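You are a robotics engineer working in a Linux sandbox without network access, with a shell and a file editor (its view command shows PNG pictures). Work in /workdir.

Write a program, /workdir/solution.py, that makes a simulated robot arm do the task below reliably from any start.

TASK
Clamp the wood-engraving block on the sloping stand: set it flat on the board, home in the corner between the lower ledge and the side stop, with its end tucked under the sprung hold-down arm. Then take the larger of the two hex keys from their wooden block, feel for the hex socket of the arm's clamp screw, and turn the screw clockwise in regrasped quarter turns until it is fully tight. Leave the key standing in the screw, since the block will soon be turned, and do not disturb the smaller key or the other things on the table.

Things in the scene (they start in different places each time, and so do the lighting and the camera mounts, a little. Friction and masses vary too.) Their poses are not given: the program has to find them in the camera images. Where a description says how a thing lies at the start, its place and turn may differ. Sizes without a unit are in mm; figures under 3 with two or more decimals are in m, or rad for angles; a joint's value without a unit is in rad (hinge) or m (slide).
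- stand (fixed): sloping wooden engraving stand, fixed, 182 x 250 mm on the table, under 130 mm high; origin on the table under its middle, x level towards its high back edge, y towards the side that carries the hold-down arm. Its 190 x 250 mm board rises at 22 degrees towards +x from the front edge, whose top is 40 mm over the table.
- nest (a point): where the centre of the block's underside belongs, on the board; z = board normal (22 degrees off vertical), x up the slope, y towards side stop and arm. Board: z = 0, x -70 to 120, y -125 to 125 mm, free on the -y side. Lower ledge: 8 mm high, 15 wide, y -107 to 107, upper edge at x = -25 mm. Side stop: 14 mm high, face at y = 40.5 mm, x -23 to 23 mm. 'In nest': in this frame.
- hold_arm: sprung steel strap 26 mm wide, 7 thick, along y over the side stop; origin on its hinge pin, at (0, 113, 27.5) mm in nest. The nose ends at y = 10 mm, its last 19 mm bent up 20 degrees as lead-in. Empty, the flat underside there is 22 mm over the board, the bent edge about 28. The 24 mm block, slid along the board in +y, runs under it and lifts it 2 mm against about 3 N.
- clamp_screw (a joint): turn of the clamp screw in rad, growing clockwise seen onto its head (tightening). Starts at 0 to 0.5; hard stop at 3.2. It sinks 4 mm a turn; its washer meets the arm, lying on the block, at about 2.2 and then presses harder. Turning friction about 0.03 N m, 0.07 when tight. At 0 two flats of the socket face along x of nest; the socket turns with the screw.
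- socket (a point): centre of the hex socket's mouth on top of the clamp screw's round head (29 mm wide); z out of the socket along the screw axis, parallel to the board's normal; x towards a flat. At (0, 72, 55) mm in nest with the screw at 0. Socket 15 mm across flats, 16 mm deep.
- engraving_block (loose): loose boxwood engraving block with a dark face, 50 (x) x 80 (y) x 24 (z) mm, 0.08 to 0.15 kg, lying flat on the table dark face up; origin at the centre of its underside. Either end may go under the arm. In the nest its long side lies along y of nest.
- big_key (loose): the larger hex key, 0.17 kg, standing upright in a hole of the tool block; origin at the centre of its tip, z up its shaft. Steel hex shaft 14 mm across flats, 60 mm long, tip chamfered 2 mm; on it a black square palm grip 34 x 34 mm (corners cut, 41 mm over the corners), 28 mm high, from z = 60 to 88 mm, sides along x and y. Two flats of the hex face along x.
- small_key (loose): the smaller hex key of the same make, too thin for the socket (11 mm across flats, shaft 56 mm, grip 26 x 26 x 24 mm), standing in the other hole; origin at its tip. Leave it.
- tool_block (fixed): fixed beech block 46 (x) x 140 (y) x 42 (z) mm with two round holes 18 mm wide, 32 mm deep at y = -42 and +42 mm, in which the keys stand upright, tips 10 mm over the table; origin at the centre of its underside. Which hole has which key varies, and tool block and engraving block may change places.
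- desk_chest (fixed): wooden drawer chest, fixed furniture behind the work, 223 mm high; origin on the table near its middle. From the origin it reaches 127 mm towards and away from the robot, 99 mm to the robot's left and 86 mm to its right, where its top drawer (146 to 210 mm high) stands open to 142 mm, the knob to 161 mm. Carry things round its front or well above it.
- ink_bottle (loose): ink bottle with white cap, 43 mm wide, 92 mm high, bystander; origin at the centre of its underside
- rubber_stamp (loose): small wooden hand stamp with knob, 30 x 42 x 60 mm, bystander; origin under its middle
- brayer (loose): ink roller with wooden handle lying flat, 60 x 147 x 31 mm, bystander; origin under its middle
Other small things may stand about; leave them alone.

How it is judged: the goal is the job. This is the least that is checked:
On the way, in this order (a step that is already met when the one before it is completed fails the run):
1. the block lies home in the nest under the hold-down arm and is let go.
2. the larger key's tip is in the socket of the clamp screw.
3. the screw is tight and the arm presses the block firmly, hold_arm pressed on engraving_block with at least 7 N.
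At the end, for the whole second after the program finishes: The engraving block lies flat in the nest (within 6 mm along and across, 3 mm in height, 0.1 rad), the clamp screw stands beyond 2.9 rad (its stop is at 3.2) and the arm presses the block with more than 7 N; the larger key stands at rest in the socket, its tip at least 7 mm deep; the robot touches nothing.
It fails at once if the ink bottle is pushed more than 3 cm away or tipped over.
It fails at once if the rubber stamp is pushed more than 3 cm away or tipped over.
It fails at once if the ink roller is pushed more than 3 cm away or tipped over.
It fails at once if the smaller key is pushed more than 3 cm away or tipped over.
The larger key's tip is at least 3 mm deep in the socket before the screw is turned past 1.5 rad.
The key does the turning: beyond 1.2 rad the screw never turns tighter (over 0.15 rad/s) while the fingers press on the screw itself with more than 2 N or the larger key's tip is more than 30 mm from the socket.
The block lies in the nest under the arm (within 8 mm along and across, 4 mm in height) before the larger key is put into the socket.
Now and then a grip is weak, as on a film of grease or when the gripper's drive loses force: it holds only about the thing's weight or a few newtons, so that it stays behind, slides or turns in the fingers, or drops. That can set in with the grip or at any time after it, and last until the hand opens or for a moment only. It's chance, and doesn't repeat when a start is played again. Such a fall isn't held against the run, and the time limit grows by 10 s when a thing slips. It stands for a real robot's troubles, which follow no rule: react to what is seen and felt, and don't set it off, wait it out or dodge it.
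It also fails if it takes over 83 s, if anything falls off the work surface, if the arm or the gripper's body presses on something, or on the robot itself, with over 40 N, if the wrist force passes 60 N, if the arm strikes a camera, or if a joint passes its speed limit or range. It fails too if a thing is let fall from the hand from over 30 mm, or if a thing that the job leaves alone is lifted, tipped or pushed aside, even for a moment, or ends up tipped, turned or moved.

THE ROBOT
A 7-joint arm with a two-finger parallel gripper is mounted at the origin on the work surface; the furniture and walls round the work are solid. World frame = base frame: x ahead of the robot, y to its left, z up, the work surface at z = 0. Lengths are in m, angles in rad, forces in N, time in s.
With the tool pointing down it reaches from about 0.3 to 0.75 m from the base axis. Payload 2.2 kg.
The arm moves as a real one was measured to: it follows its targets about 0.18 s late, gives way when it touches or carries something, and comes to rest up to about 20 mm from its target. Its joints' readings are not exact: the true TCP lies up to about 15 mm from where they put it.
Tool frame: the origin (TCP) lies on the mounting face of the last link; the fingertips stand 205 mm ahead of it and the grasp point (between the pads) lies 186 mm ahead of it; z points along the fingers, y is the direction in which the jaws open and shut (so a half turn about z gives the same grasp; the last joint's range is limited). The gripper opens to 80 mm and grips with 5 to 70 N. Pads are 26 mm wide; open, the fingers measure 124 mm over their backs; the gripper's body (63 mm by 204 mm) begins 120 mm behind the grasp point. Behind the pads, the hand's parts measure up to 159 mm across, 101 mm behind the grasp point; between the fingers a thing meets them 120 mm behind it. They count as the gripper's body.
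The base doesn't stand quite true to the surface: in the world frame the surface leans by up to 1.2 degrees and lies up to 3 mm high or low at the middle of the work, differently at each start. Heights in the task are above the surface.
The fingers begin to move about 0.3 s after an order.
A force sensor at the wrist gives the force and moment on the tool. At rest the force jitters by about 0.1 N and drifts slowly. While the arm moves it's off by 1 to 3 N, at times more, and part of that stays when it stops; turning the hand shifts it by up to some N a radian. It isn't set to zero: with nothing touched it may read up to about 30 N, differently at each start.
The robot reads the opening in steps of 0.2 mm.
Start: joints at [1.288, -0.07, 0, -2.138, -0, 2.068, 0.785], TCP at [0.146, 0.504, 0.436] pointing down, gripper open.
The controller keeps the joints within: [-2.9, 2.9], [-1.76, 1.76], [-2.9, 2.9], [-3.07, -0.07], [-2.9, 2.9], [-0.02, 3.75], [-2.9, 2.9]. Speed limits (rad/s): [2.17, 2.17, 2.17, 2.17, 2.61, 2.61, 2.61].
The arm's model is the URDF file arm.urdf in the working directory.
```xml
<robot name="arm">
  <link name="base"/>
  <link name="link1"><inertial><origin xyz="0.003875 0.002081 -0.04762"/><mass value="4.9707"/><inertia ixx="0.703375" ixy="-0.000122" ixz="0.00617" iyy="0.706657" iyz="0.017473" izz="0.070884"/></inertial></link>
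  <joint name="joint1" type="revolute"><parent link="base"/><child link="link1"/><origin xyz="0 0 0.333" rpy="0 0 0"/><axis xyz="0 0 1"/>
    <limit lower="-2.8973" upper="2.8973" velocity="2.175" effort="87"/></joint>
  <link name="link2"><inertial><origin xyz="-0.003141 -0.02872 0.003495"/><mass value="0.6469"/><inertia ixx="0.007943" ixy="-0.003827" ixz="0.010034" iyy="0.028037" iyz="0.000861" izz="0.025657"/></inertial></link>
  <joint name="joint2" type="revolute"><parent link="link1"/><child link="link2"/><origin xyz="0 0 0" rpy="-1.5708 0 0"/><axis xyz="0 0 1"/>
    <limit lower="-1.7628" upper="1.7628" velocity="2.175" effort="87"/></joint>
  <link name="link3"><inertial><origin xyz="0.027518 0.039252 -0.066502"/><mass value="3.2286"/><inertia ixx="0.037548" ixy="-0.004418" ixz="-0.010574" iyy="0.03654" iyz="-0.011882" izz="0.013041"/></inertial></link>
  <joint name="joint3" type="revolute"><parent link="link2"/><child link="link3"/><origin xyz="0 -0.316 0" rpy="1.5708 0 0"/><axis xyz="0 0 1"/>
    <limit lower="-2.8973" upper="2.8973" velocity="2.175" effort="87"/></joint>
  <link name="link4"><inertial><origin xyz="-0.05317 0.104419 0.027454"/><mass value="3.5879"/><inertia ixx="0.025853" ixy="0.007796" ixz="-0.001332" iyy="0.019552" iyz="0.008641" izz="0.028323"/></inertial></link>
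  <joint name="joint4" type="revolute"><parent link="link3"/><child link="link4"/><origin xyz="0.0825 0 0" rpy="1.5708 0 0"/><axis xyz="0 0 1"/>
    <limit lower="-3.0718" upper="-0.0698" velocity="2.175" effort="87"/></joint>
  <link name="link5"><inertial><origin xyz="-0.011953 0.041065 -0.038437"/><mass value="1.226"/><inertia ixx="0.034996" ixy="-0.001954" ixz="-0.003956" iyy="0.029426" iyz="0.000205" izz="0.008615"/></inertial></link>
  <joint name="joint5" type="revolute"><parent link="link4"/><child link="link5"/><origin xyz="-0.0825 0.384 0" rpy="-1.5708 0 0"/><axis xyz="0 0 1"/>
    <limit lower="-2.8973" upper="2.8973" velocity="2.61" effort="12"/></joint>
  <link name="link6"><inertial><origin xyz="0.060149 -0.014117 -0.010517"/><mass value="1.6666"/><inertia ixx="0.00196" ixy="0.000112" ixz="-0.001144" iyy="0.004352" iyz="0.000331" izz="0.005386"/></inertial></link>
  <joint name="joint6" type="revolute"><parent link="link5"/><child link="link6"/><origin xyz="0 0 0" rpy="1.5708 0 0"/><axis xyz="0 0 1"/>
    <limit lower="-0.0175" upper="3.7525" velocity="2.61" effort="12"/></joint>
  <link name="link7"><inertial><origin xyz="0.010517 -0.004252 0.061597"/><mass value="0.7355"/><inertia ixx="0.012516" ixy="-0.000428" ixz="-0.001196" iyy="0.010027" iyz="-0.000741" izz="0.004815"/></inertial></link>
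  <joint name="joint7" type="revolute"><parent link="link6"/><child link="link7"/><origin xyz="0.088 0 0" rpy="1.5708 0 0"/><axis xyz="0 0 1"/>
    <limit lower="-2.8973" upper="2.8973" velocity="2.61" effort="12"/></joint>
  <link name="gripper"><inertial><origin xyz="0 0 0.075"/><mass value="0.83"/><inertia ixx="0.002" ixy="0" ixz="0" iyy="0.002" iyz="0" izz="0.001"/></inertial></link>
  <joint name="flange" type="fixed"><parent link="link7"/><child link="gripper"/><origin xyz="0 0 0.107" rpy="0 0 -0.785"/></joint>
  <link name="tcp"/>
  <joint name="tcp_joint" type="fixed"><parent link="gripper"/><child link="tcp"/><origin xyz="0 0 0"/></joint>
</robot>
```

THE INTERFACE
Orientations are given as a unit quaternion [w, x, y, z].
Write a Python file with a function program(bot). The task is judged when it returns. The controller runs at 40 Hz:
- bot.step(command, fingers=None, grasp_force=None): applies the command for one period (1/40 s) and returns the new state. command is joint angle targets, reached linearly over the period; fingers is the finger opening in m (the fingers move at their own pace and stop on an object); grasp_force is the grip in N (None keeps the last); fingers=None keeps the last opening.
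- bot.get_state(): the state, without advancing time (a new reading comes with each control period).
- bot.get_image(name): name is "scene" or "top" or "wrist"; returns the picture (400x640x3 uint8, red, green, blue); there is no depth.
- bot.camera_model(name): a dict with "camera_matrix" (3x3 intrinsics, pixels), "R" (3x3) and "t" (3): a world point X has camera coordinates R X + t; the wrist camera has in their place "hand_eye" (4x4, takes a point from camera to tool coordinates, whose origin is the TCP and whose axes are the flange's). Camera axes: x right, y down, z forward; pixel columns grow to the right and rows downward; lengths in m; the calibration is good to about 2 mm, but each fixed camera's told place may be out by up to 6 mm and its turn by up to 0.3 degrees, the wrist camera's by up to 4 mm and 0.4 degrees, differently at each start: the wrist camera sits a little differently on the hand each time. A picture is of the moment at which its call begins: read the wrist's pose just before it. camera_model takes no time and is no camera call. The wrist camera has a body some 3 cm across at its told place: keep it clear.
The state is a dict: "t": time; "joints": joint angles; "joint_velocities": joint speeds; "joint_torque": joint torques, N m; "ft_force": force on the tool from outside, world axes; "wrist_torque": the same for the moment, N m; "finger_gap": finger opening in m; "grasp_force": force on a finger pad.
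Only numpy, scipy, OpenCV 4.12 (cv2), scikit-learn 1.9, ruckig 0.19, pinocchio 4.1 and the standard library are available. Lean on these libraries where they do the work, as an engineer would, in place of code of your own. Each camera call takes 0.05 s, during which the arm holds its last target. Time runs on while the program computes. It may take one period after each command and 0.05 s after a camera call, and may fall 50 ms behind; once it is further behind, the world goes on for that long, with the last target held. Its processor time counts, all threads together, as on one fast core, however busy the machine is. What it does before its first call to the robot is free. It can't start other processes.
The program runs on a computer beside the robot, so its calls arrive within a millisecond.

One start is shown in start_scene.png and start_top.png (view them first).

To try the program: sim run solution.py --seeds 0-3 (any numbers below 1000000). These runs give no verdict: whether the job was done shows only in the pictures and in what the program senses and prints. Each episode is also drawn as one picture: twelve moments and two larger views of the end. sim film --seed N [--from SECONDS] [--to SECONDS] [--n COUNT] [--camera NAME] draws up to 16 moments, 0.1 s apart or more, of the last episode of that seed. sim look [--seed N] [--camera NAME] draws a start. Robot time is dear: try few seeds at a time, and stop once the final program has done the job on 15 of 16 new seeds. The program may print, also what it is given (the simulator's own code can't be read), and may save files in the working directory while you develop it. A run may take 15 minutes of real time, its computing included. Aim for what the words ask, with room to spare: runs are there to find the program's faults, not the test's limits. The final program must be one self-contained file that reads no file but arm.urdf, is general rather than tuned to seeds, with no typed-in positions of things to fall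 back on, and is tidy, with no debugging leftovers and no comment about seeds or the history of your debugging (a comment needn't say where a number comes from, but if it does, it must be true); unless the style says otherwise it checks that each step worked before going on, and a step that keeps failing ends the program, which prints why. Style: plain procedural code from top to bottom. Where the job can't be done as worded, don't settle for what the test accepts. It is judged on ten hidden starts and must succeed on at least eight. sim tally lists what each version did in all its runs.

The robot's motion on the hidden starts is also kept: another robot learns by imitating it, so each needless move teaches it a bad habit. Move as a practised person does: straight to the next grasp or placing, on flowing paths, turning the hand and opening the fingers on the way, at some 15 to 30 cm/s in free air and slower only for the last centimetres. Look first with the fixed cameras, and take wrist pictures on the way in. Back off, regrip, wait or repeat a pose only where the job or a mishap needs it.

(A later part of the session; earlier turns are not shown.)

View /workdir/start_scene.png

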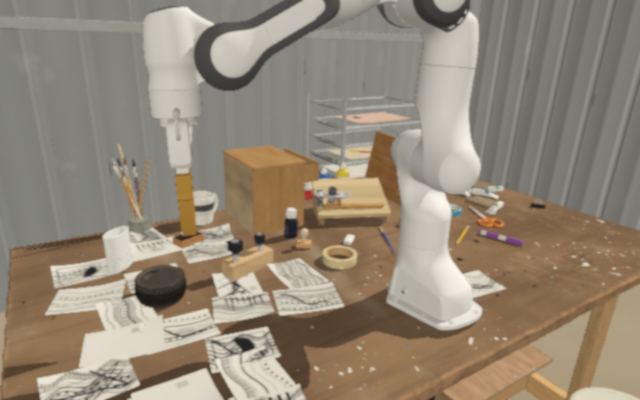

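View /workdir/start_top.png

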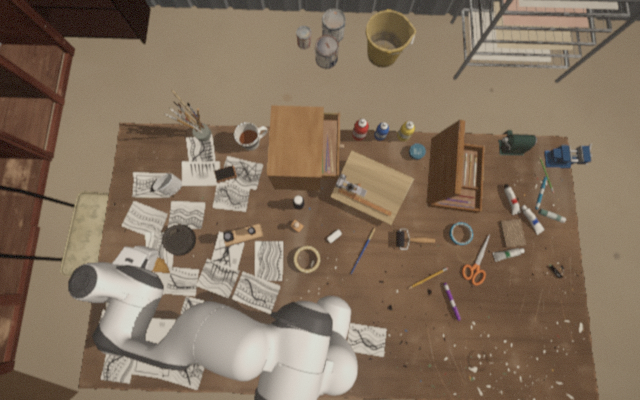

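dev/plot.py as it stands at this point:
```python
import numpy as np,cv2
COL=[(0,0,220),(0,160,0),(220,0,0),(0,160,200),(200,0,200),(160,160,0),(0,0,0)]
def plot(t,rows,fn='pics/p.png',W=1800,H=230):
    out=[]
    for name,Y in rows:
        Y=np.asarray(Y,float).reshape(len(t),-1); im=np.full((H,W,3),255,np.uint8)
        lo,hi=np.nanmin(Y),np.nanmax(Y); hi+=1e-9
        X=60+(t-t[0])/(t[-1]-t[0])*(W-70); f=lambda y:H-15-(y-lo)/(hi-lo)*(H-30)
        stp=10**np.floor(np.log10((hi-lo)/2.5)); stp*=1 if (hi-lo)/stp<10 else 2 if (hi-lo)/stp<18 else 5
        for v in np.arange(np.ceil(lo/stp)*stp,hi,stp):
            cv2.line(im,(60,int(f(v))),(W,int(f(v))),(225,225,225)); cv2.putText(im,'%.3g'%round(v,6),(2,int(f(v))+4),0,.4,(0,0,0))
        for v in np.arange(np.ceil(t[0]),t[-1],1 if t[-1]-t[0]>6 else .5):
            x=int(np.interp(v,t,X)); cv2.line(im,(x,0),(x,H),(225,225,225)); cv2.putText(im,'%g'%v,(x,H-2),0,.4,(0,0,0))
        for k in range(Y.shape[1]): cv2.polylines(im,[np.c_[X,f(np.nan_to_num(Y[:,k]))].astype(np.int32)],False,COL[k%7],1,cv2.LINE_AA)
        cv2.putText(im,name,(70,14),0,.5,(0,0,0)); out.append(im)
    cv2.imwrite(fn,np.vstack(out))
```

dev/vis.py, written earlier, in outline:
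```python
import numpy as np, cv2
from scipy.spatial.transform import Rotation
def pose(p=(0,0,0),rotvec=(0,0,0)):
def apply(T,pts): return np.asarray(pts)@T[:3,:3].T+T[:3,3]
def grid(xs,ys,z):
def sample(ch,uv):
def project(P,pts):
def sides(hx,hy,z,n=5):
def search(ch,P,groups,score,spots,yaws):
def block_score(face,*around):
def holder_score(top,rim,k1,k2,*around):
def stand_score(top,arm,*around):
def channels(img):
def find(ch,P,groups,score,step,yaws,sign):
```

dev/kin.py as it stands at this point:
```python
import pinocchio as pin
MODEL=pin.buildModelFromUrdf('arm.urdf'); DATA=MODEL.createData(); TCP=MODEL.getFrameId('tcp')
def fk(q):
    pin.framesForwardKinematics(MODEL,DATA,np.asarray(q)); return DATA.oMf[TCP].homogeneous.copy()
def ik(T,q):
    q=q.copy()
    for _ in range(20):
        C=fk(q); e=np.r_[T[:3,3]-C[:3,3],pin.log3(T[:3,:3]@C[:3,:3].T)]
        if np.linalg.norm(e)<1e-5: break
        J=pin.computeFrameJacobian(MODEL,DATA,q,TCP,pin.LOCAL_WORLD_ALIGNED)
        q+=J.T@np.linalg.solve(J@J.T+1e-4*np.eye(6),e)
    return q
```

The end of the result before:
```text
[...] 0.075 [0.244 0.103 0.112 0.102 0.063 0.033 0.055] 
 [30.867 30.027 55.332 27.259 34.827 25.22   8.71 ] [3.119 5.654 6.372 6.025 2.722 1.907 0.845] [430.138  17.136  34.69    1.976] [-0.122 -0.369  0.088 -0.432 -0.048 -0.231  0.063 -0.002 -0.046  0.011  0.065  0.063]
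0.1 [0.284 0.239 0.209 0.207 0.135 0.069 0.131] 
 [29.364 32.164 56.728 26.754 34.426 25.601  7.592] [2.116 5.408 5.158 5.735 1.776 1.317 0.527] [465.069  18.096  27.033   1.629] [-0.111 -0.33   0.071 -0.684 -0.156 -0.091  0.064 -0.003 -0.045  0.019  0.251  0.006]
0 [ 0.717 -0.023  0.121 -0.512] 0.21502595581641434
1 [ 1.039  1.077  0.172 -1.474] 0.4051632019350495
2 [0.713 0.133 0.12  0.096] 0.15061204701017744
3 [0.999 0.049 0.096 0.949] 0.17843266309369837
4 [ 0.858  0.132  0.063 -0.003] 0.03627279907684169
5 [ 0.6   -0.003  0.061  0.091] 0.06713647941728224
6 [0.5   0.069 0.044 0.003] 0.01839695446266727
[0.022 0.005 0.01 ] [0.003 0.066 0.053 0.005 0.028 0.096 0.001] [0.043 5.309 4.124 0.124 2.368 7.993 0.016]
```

```bash
cd /workdir; cat > dev/mysim.py <<'E'
import numpy as np, pinocchio as pin
class Bot:
    def __init__(s,fs=1.,delay=.062,bias=(0,-.8,0,.7,0,.1,0)):
        s.m=pin.buildModelFromUrdf('arm.urdf'); s.d=s.m.createData(); s.f=s.m.getFrameId('tcp')
        s.q=np.array([1.288,-.07,0,-2.138,0,2.068,.785]); s.v=np.zeros(7); s.t=0; s.T=[-1,0]; s.C=[s.q.copy()]*2
        s.fr=np.array([.72,1.04,.71,1,.86,.6,.5])*fs; s.delay=delay; s.bias=np.array(bias); s.log=[]
    def get_state(s):
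        return dict(t=s.t,joints=s.q.copy(),joint_velocities=s.v.copy(),ft_force=np.zeros(3),wrist_torque=np.zeros(3),finger_gap=.08,grasp_force=0)
    def step(s,c,fingers=None,grasp_force=None):
        s.T.append(s.t+.025); s.C.append(np.array(c)); T=np.array(s.T[-10:]); C=np.array(s.C[-10:]); h=.0025
        for _ in range(10):
            qc=np.array([np.interp(s.t-s.delay,T,C[:,i]) for i in range(7)])
            J=pin.computeFrameJacobian(s.m,s.d,s.q,s.f,pin.LOCAL_WORLD_ALIGNED)
            K=np.diag([35,30,50,25,35,25,10])+J.T@np.diag([400]*3+[15]*3)@J; D=np.diag([4,6,6,5.5,3,2,1])+J.T@np.diag([37]*3+[2]*3)@J
            M=pin.crba(s.m,s.d,s.q); M=np.triu(M)+np.triu(M,1).T+np.diag([.12,.15,.12,.1,.06,.06,.045])
            A=M+h*D; b=M@s.v+h*(K@(qc-s.q)-s.bias); v=s.v
            for it in range(6):
                for i in range(7):
                    r=b[i]-A[i]@v+A[i,i]*v[i]; v[i]=np.sign(r)*max(abs(r)-h*s.fr[i],0)/A[i,i]
            s.q=s.q+h*v; s.t+=h
        return s.get_state()
    def get_image(s,n):
        s.step(s.C[-1]); s.step(s.C[-1])
    def camera_model(s,n): return None
if __name__=='__main__':
    import pickle; from plot import plot
    L=pickle.load(open('data/ex_3.pkl','rb'))['log'][:700]; b=Bot(); out=[]
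    for q,st in L:
        while b.t<st['t']-.03: b.step(b.C[-1])
        out.append(b.step(q)['joints']-st['joints'])
    print(np.std(out,0)*1e3,np.mean(out,0)*1e3)
E
OMP_NUM_THREADS=1 python3 dev/mysim.py
python3 - <<'E'
import pickle,cv2,numpy as np
ims=[pickle.load(open(f'data/start_{s}.pkl','rb'))['wrist'] for s in range(16)]
ims=[cv2.resize(i[200:400,210:460],None,fx=2,fy=2,interpolation=cv2.INTER_CUBIC) for i in ims]
cv2.imwrite('pics/t.png',np.vstack([np.hstack(ims[i:i+4]) for i in range(0,16,4)])[...,::-1])
E
```

View /workdir/pics/t.png

```text
[1.77365898 6.31028418 2.94439578 3.77340505 1.50260602 2.20738737
 2.40877487] [-4.65806988 -3.44006372  4.20493544 -1.26854876  0.32954545 -1.95597703
 -2.90167194]
```

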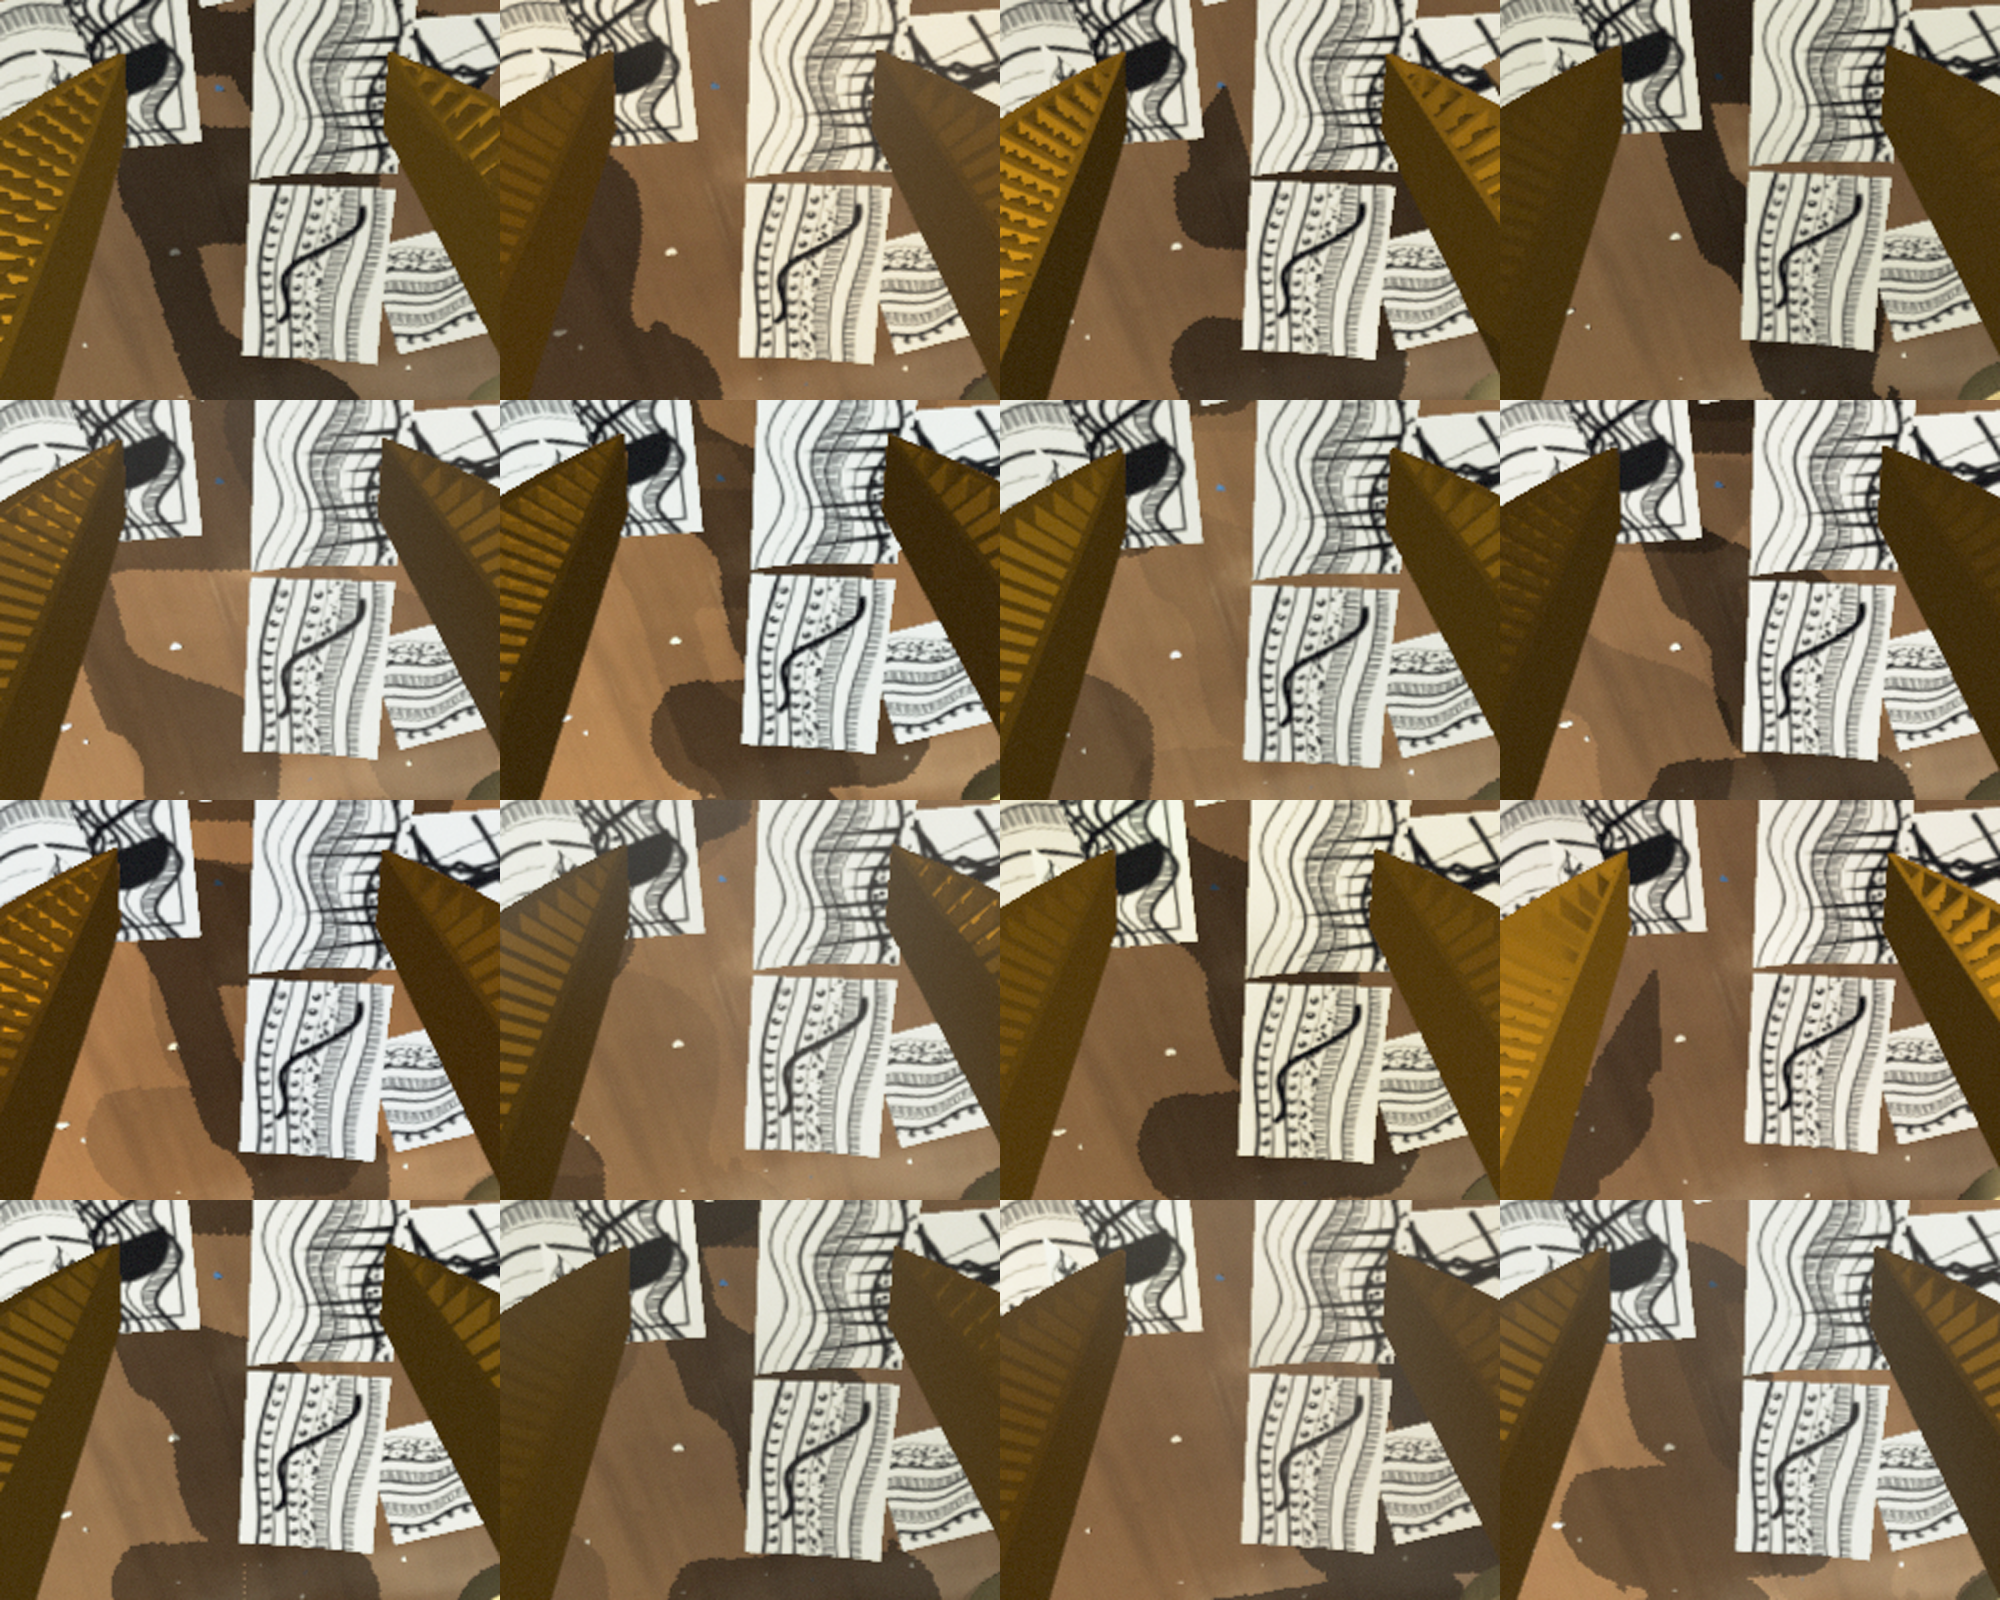

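```bash
cd /workdir; cat > dev/fit.py <<'E'
from vis import *
inv=np.linalg.inv
def prism(outline,z0,z1=None):
    return np.array([(x,y,z) for z in {z0,z0 if z1 is None else z1} for x,y in outline],float)*MM
def rectangle(x0,x1,y0,y1): return [(x0,y0),(x1,y0),(x1,y1),(x0,y1)]
def polygon(r,n,y=0,phase=0):
    a=phase+np.arange(n)*2*np.pi/n; return np.c_[r*np.cos(a),y+r*np.sin(a)]
def octagon(h):
    c=.69*h; return [(sx*a,sy*b) for sx in(-1,1) for sy in(-1,1) for a,b in((h,c),(c,h))]
DARK,LIGHT,RED,PALE,GREY=np.array([(1,0,0),(-1,0,0),(0,-4,0),(-.2,3,0),(0,0,2.)])
STANDM=[(prism(rectangle(-70,120,-125,125),0),PALE,12),(prism(rectangle(-40,-25,-107,107),0,8),RED,10)]
HEAD=[(prism(polygon(14.5,24),-12,0),DARK,2)]
FACE=[(prism(rectangle(-23.5,23.5,-38.5,38.5),24),DARK,3)]
def keym(h,z0,z1): return [(prism(octagon(h),z0,z1),DARK,2),(prism(polygon(.6*h,16),z1),LIGHT,2)]
BIG,SMALL=keym(17,60,88),keym(13,56,80)
def features(img):
    r,g,b=cv2.split(cv2.GaussianBlur(img.astype(np.float32),(0,0),.7)+12)
    return cv2.merge([np.log(g+2*abs(r-b)),np.log(r/g),np.log(g/b)])
def outline(model,P):
    pts,nrm,wts=[],[],[]
    for verts,contrast,spacing in model:
        uv=project(P,verts); hull=cv2.convexHull(uv.astype(np.float32),returnPoints=False)[:,0]
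        for i,j in zip(hull,np.roll(hull,-1)):
            n=max(1,round(np.linalg.norm(verts[j]-verts[i])/(spacing*MM)))
            d=uv[j]-uv[i]
            pts.append(verts[i]+np.outer((np.arange(n)+.5)/n,verts[j]-verts[i]))
            nrm+=[np.array([d[1],-d[0]])/np.hypot(*d)]*n; wts+=[contrast]*n
    return np.vstack(pts),np.array(nrm),np.array(wts)
def in_view(uv): return (abs(uv-(320,200))<(314,194)).all(-1)
def capture(view,model,T,reach,yaws=(0,)):
    feat,P=view; best=(-np.inf,T)
    for yaw in yaws:
        Q=T@pose(rotvec=(0,0,yaw)); pts,n,w=outline(model,P@Q); uv=project(P@Q,pts)
        shifts=np.mgrid[-reach:reach+1:2,-reach:reach+1:2].reshape(2,-1).T
        at=(uv[:,None]+shifts).astype(np.float32)
        c=np.einsum('msc,mc->ms',sample(feat,at+2*n[:,None])-sample(feat,at-2*n[:,None]),w.astype(np.float32))
        s=np.clip(c,-.3,.5).mean(0); i=s.argmax()
        if s[i]>best[0]:
            h=P@Q@np.r_[pts.mean(0),1]
            Q[:3,3]+=np.linalg.solve(P[:,:3],np.r_[shifts[i],0]*h[2]); best=(s[i],Q)
    return best
def refine(view,model,T,sigma,prior=None,reaches=(6,4,3,2),edges=outline,dbg=None):
    feat,P=view; prior=T if prior is None else prior; sigma=np.array(sigma,float)
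    for reach in reaches:
        pts,n,w=edges(model,P@T); uv=project(P@T,pts); keep=in_view(uv)
        if keep.sum()<8: return T,0.
        pts,n,w,uv=pts[keep],n[keep],w[keep],uv[keep]
        s=np.arange(-reach-1,reach+1.1,.5)
        prof=np.einsum('msc,mc->ms',sample(feat,uv[:,None]+s[:,None]*n[:,None]),w)
        slope=prof[:,2:]-prof[:,:-2]; s=s[1:-1]
        k=1+(slope*np.exp(-.5*(s/reach)**2))[:,1:-1].argmax(1); m=np.arange(len(k))
        a,b,c=slope[m,k-1],slope[m,k],slope[m,k+1]
        found=uv+(s[k]+.25*np.clip((a-c)/np.minimum(a-2*b+c,-1e-6),-1,1))[:,None]*n
        strength=np.clip(b/.15-.3,0,1)
        for _ in range(4):
            A=P@T; h=pts@A[:,:3].T+A[:,3]; uv=h[:,:2]/h[:,2:]
            r=((found-uv)*n).sum(1)
            g=(n@A[:2,:3]-np.outer((n*uv).sum(1),A[2,:3]))/h[:,2:]
            J=np.c_[g,np.cross(pts,g)]
            wt=strength/(1+(r/(reach/3))**2)**2
            D=inv(T)@prior; pull=np.r_[D[:3,3],Rotation.from_matrix(D[:3,:3]).as_rotvec()]
            x=np.linalg.solve(J.T@(J*wt[:,None])+np.diag(sigma**-2),J.T@(wt*r)+pull/sigma**2)
            T=T@pose(x[:3],x[3:])
    if dbg is not None: dbg.append((uv,found,wt,r))
    return T,np.mean(strength*(abs(r)<1))
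def draw(img,dbg,crop=None,z=2):
    im=cv2.resize((255*(img/255.)**.7).astype(np.uint8),None,fx=z,fy=z,interpolation=cv2.INTER_CUBIC)
    for uv,found,wt,r in dbg:
        for u,w in zip(uv,wt): cv2.circle(im,tuple(int(x*16) for x in (u+.5)*z-.5),20,(0,255,0) if w>.4 else (255,0,0),-1,cv2.LINE_AA,4)
    return im
E
cat > dev/a3.py <<'E'
from fit import *
from kin import *
import kin,pickle,time; kin.np=np
np.set_printoptions(precision=2,suppress=True,linewidth=170)
d=pickle.load(open('data/ex_3.pkl','rb')); K=np.array(d['m']['camera_matrix']); HE=np.array(d['m']['hand_eye'])
def show(T,ref): D=inv(ref)@T; return '%s %s'%(D[:3,3]*1e3,np.degrees(Rotation.from_matrix(D[:3,:3]).as_rotvec()))
ims=[];N0=d['S']@NEST_IN_STAND
for i,(n,s,img) in enumerate(d['pics']):
    t=time.process_time()
    P=K@inv(fk(s['joints'])@HE)[:3]; view=(features(img),P); dbg=[]
    if i in(1,2,3):
        sc,T=capture(view,FACE,d['B'],30,(-.1,0,.1)); T,q=refine(view,FACE,T,[.02]*3+[.01,.01,.2],d['B'],dbg=dbg); print(i,'block %.2f %.2f'%(sc,q),show(T,d['B']))
    elif i in(4,5):
        for y in(-.042,.042):
          for M in (BIG,SMALL):
            K0=d['H']@pose((0,y,.01)); sc,T=capture(view,M,K0,24,np.arange(0,1.57,.26)); T,q=refine(view,M,T,[.02]*3+[.005,.005,1],pose(K0[:3,3]-T[:3,3])@T,dbg=dbg if (M is BIG)==(y>0) else None); print(i,y,M is BIG,'%.2f %.2f'%(sc,q),show(T,K0))
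    elif i>5:
        sc,T=capture(view,STANDM,N0,30,(-.05,0,.05)); T,q=refine(view,STANDM,T,[.02]*3+[.03,.03,.1],N0,dbg=dbg); print(i,'stand %.2f %.2f'%(sc,q),show(T,N0),'rms %.2f'%np.sqrt(np.average(dbg[0][3]**2,weights=dbg[0][2])),end='')
        S=T@pose((0,.072,.055)); H,q=refine(view,HEAD,S,[.004,.004,.001,.001,.001,.001],dbg=dbg); print('  head %.2f'%q,show(H,S))
    else: continue
    ims.append(draw(img,dbg)[:640,400:1000])
print(time.process_time()-t)
cv2.imwrite('pics/t.png',np.vstack([np.hstack(ims[i:i+4]) for i in range(0,12,4)])[...,::-1])
E
OMP_NUM_THREADS=1 python3 dev/a3.py
```

View /workdir/pics/t.png

```text
1 block 0.49 0.90 [  8.59 -10.55  -0.85] [-0.33  0.1  -0.86]
2 block 0.50 0.85 [ 8.54 -9.63 -0.38] [-0.36  0.1  -0.8 ]
3 block 0.50 0.86 [ 8.51 -8.46  0.14] [-0.38  0.08 -0.66]
4 -0.042 True 0.18 0.30 [ 0.4  15.49 25.2 ] [-0.01  0.01 31.69]
4 -0.042 False 0.49 0.75 [ 12.49 -15.63 -31.74] [-0.02  0.02 59.93]
4 0.042 True 0.50 0.83 [ 11.24  -3.49 -17.31] [-0.04 -0.02 77.69]
4 0.042 False 0.25 0.33 [10.76  6.95 21.21] [-0.01 -0.02 36.88]
5 -0.042 True 0.18 0.23 [15.7   0.89 -3.07] [-0.01  0.02 41.12]
5 -0.042 False 0.48 0.77 [ 10.47  -8.01 -22.92] [-0.03 -0.   60.64]
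5 0.042 True 0.50 0.80 [ 8.38  0.94 -9.72] [-0.   -0.   77.62]
5 0.042 False 0.16 0.31 [ 5.89 -4.69 22.63] [ 0.02  0.03 44.08]
6 stand 0.41 0.86 [ 7.45 -5.66  0.81] [-0.14 -1.64  0.57] rms 0.20  head 0.98 [-0.54  0.68 -0.04] [ 0. -0.  0.]
7 stand 0.42 0.87 [ 5.39 -6.24 -0.46] [-0.44 -1.81  0.57] rms 0.23  head 0.88 [-0.36  0.05 -0.09] [0. 0. 0.]
8 stand 0.33 0.77 [ 3.03 -0.08 -0.48] [-0.09 -1.72  0.98] rms 0.27  head 0.98 [ 0.   -0.19  0.02] [-0.  0.  0.]
9 stand 0.28 0.54 [ 6.33 -0.26  1.06] [ 0.28 -1.13  0.77] rms 0.25  head 0.86 [-0.81  1.22 -0.03] [ 0.  0. -0.]
10 stand 0.39 0.73 [ 6.22 -0.62  0.15] [ 0.01 -1.73  0.97] rms 0.26  head 0.88 [0.05 0.08 0.15] [ 0. -0.  0.]
11 stand 0.20 0.39 [6.55 0.28 2.55] [-0.16 -0.75  0.79] rms 0.29  head 0.85 [-1.21  1.58  0.03] [0. 0. 0.]
12 stand 0.22 0.51 [ 2.94  1.19 -0.54] [ 0.01 -1.52  1.22] rms 0.25  head 1.00 [-0.18 -0.6   0.69] [-0. -0.  0.]
13 stand 0.18 0.47 [  0.04  -3.61 -10.37] [-0.31  1.49  1.47] rms 0.20  head 0.37 [-0.18  3.19  0.07] [0. 0. 0.]
0.02579528200000003
```

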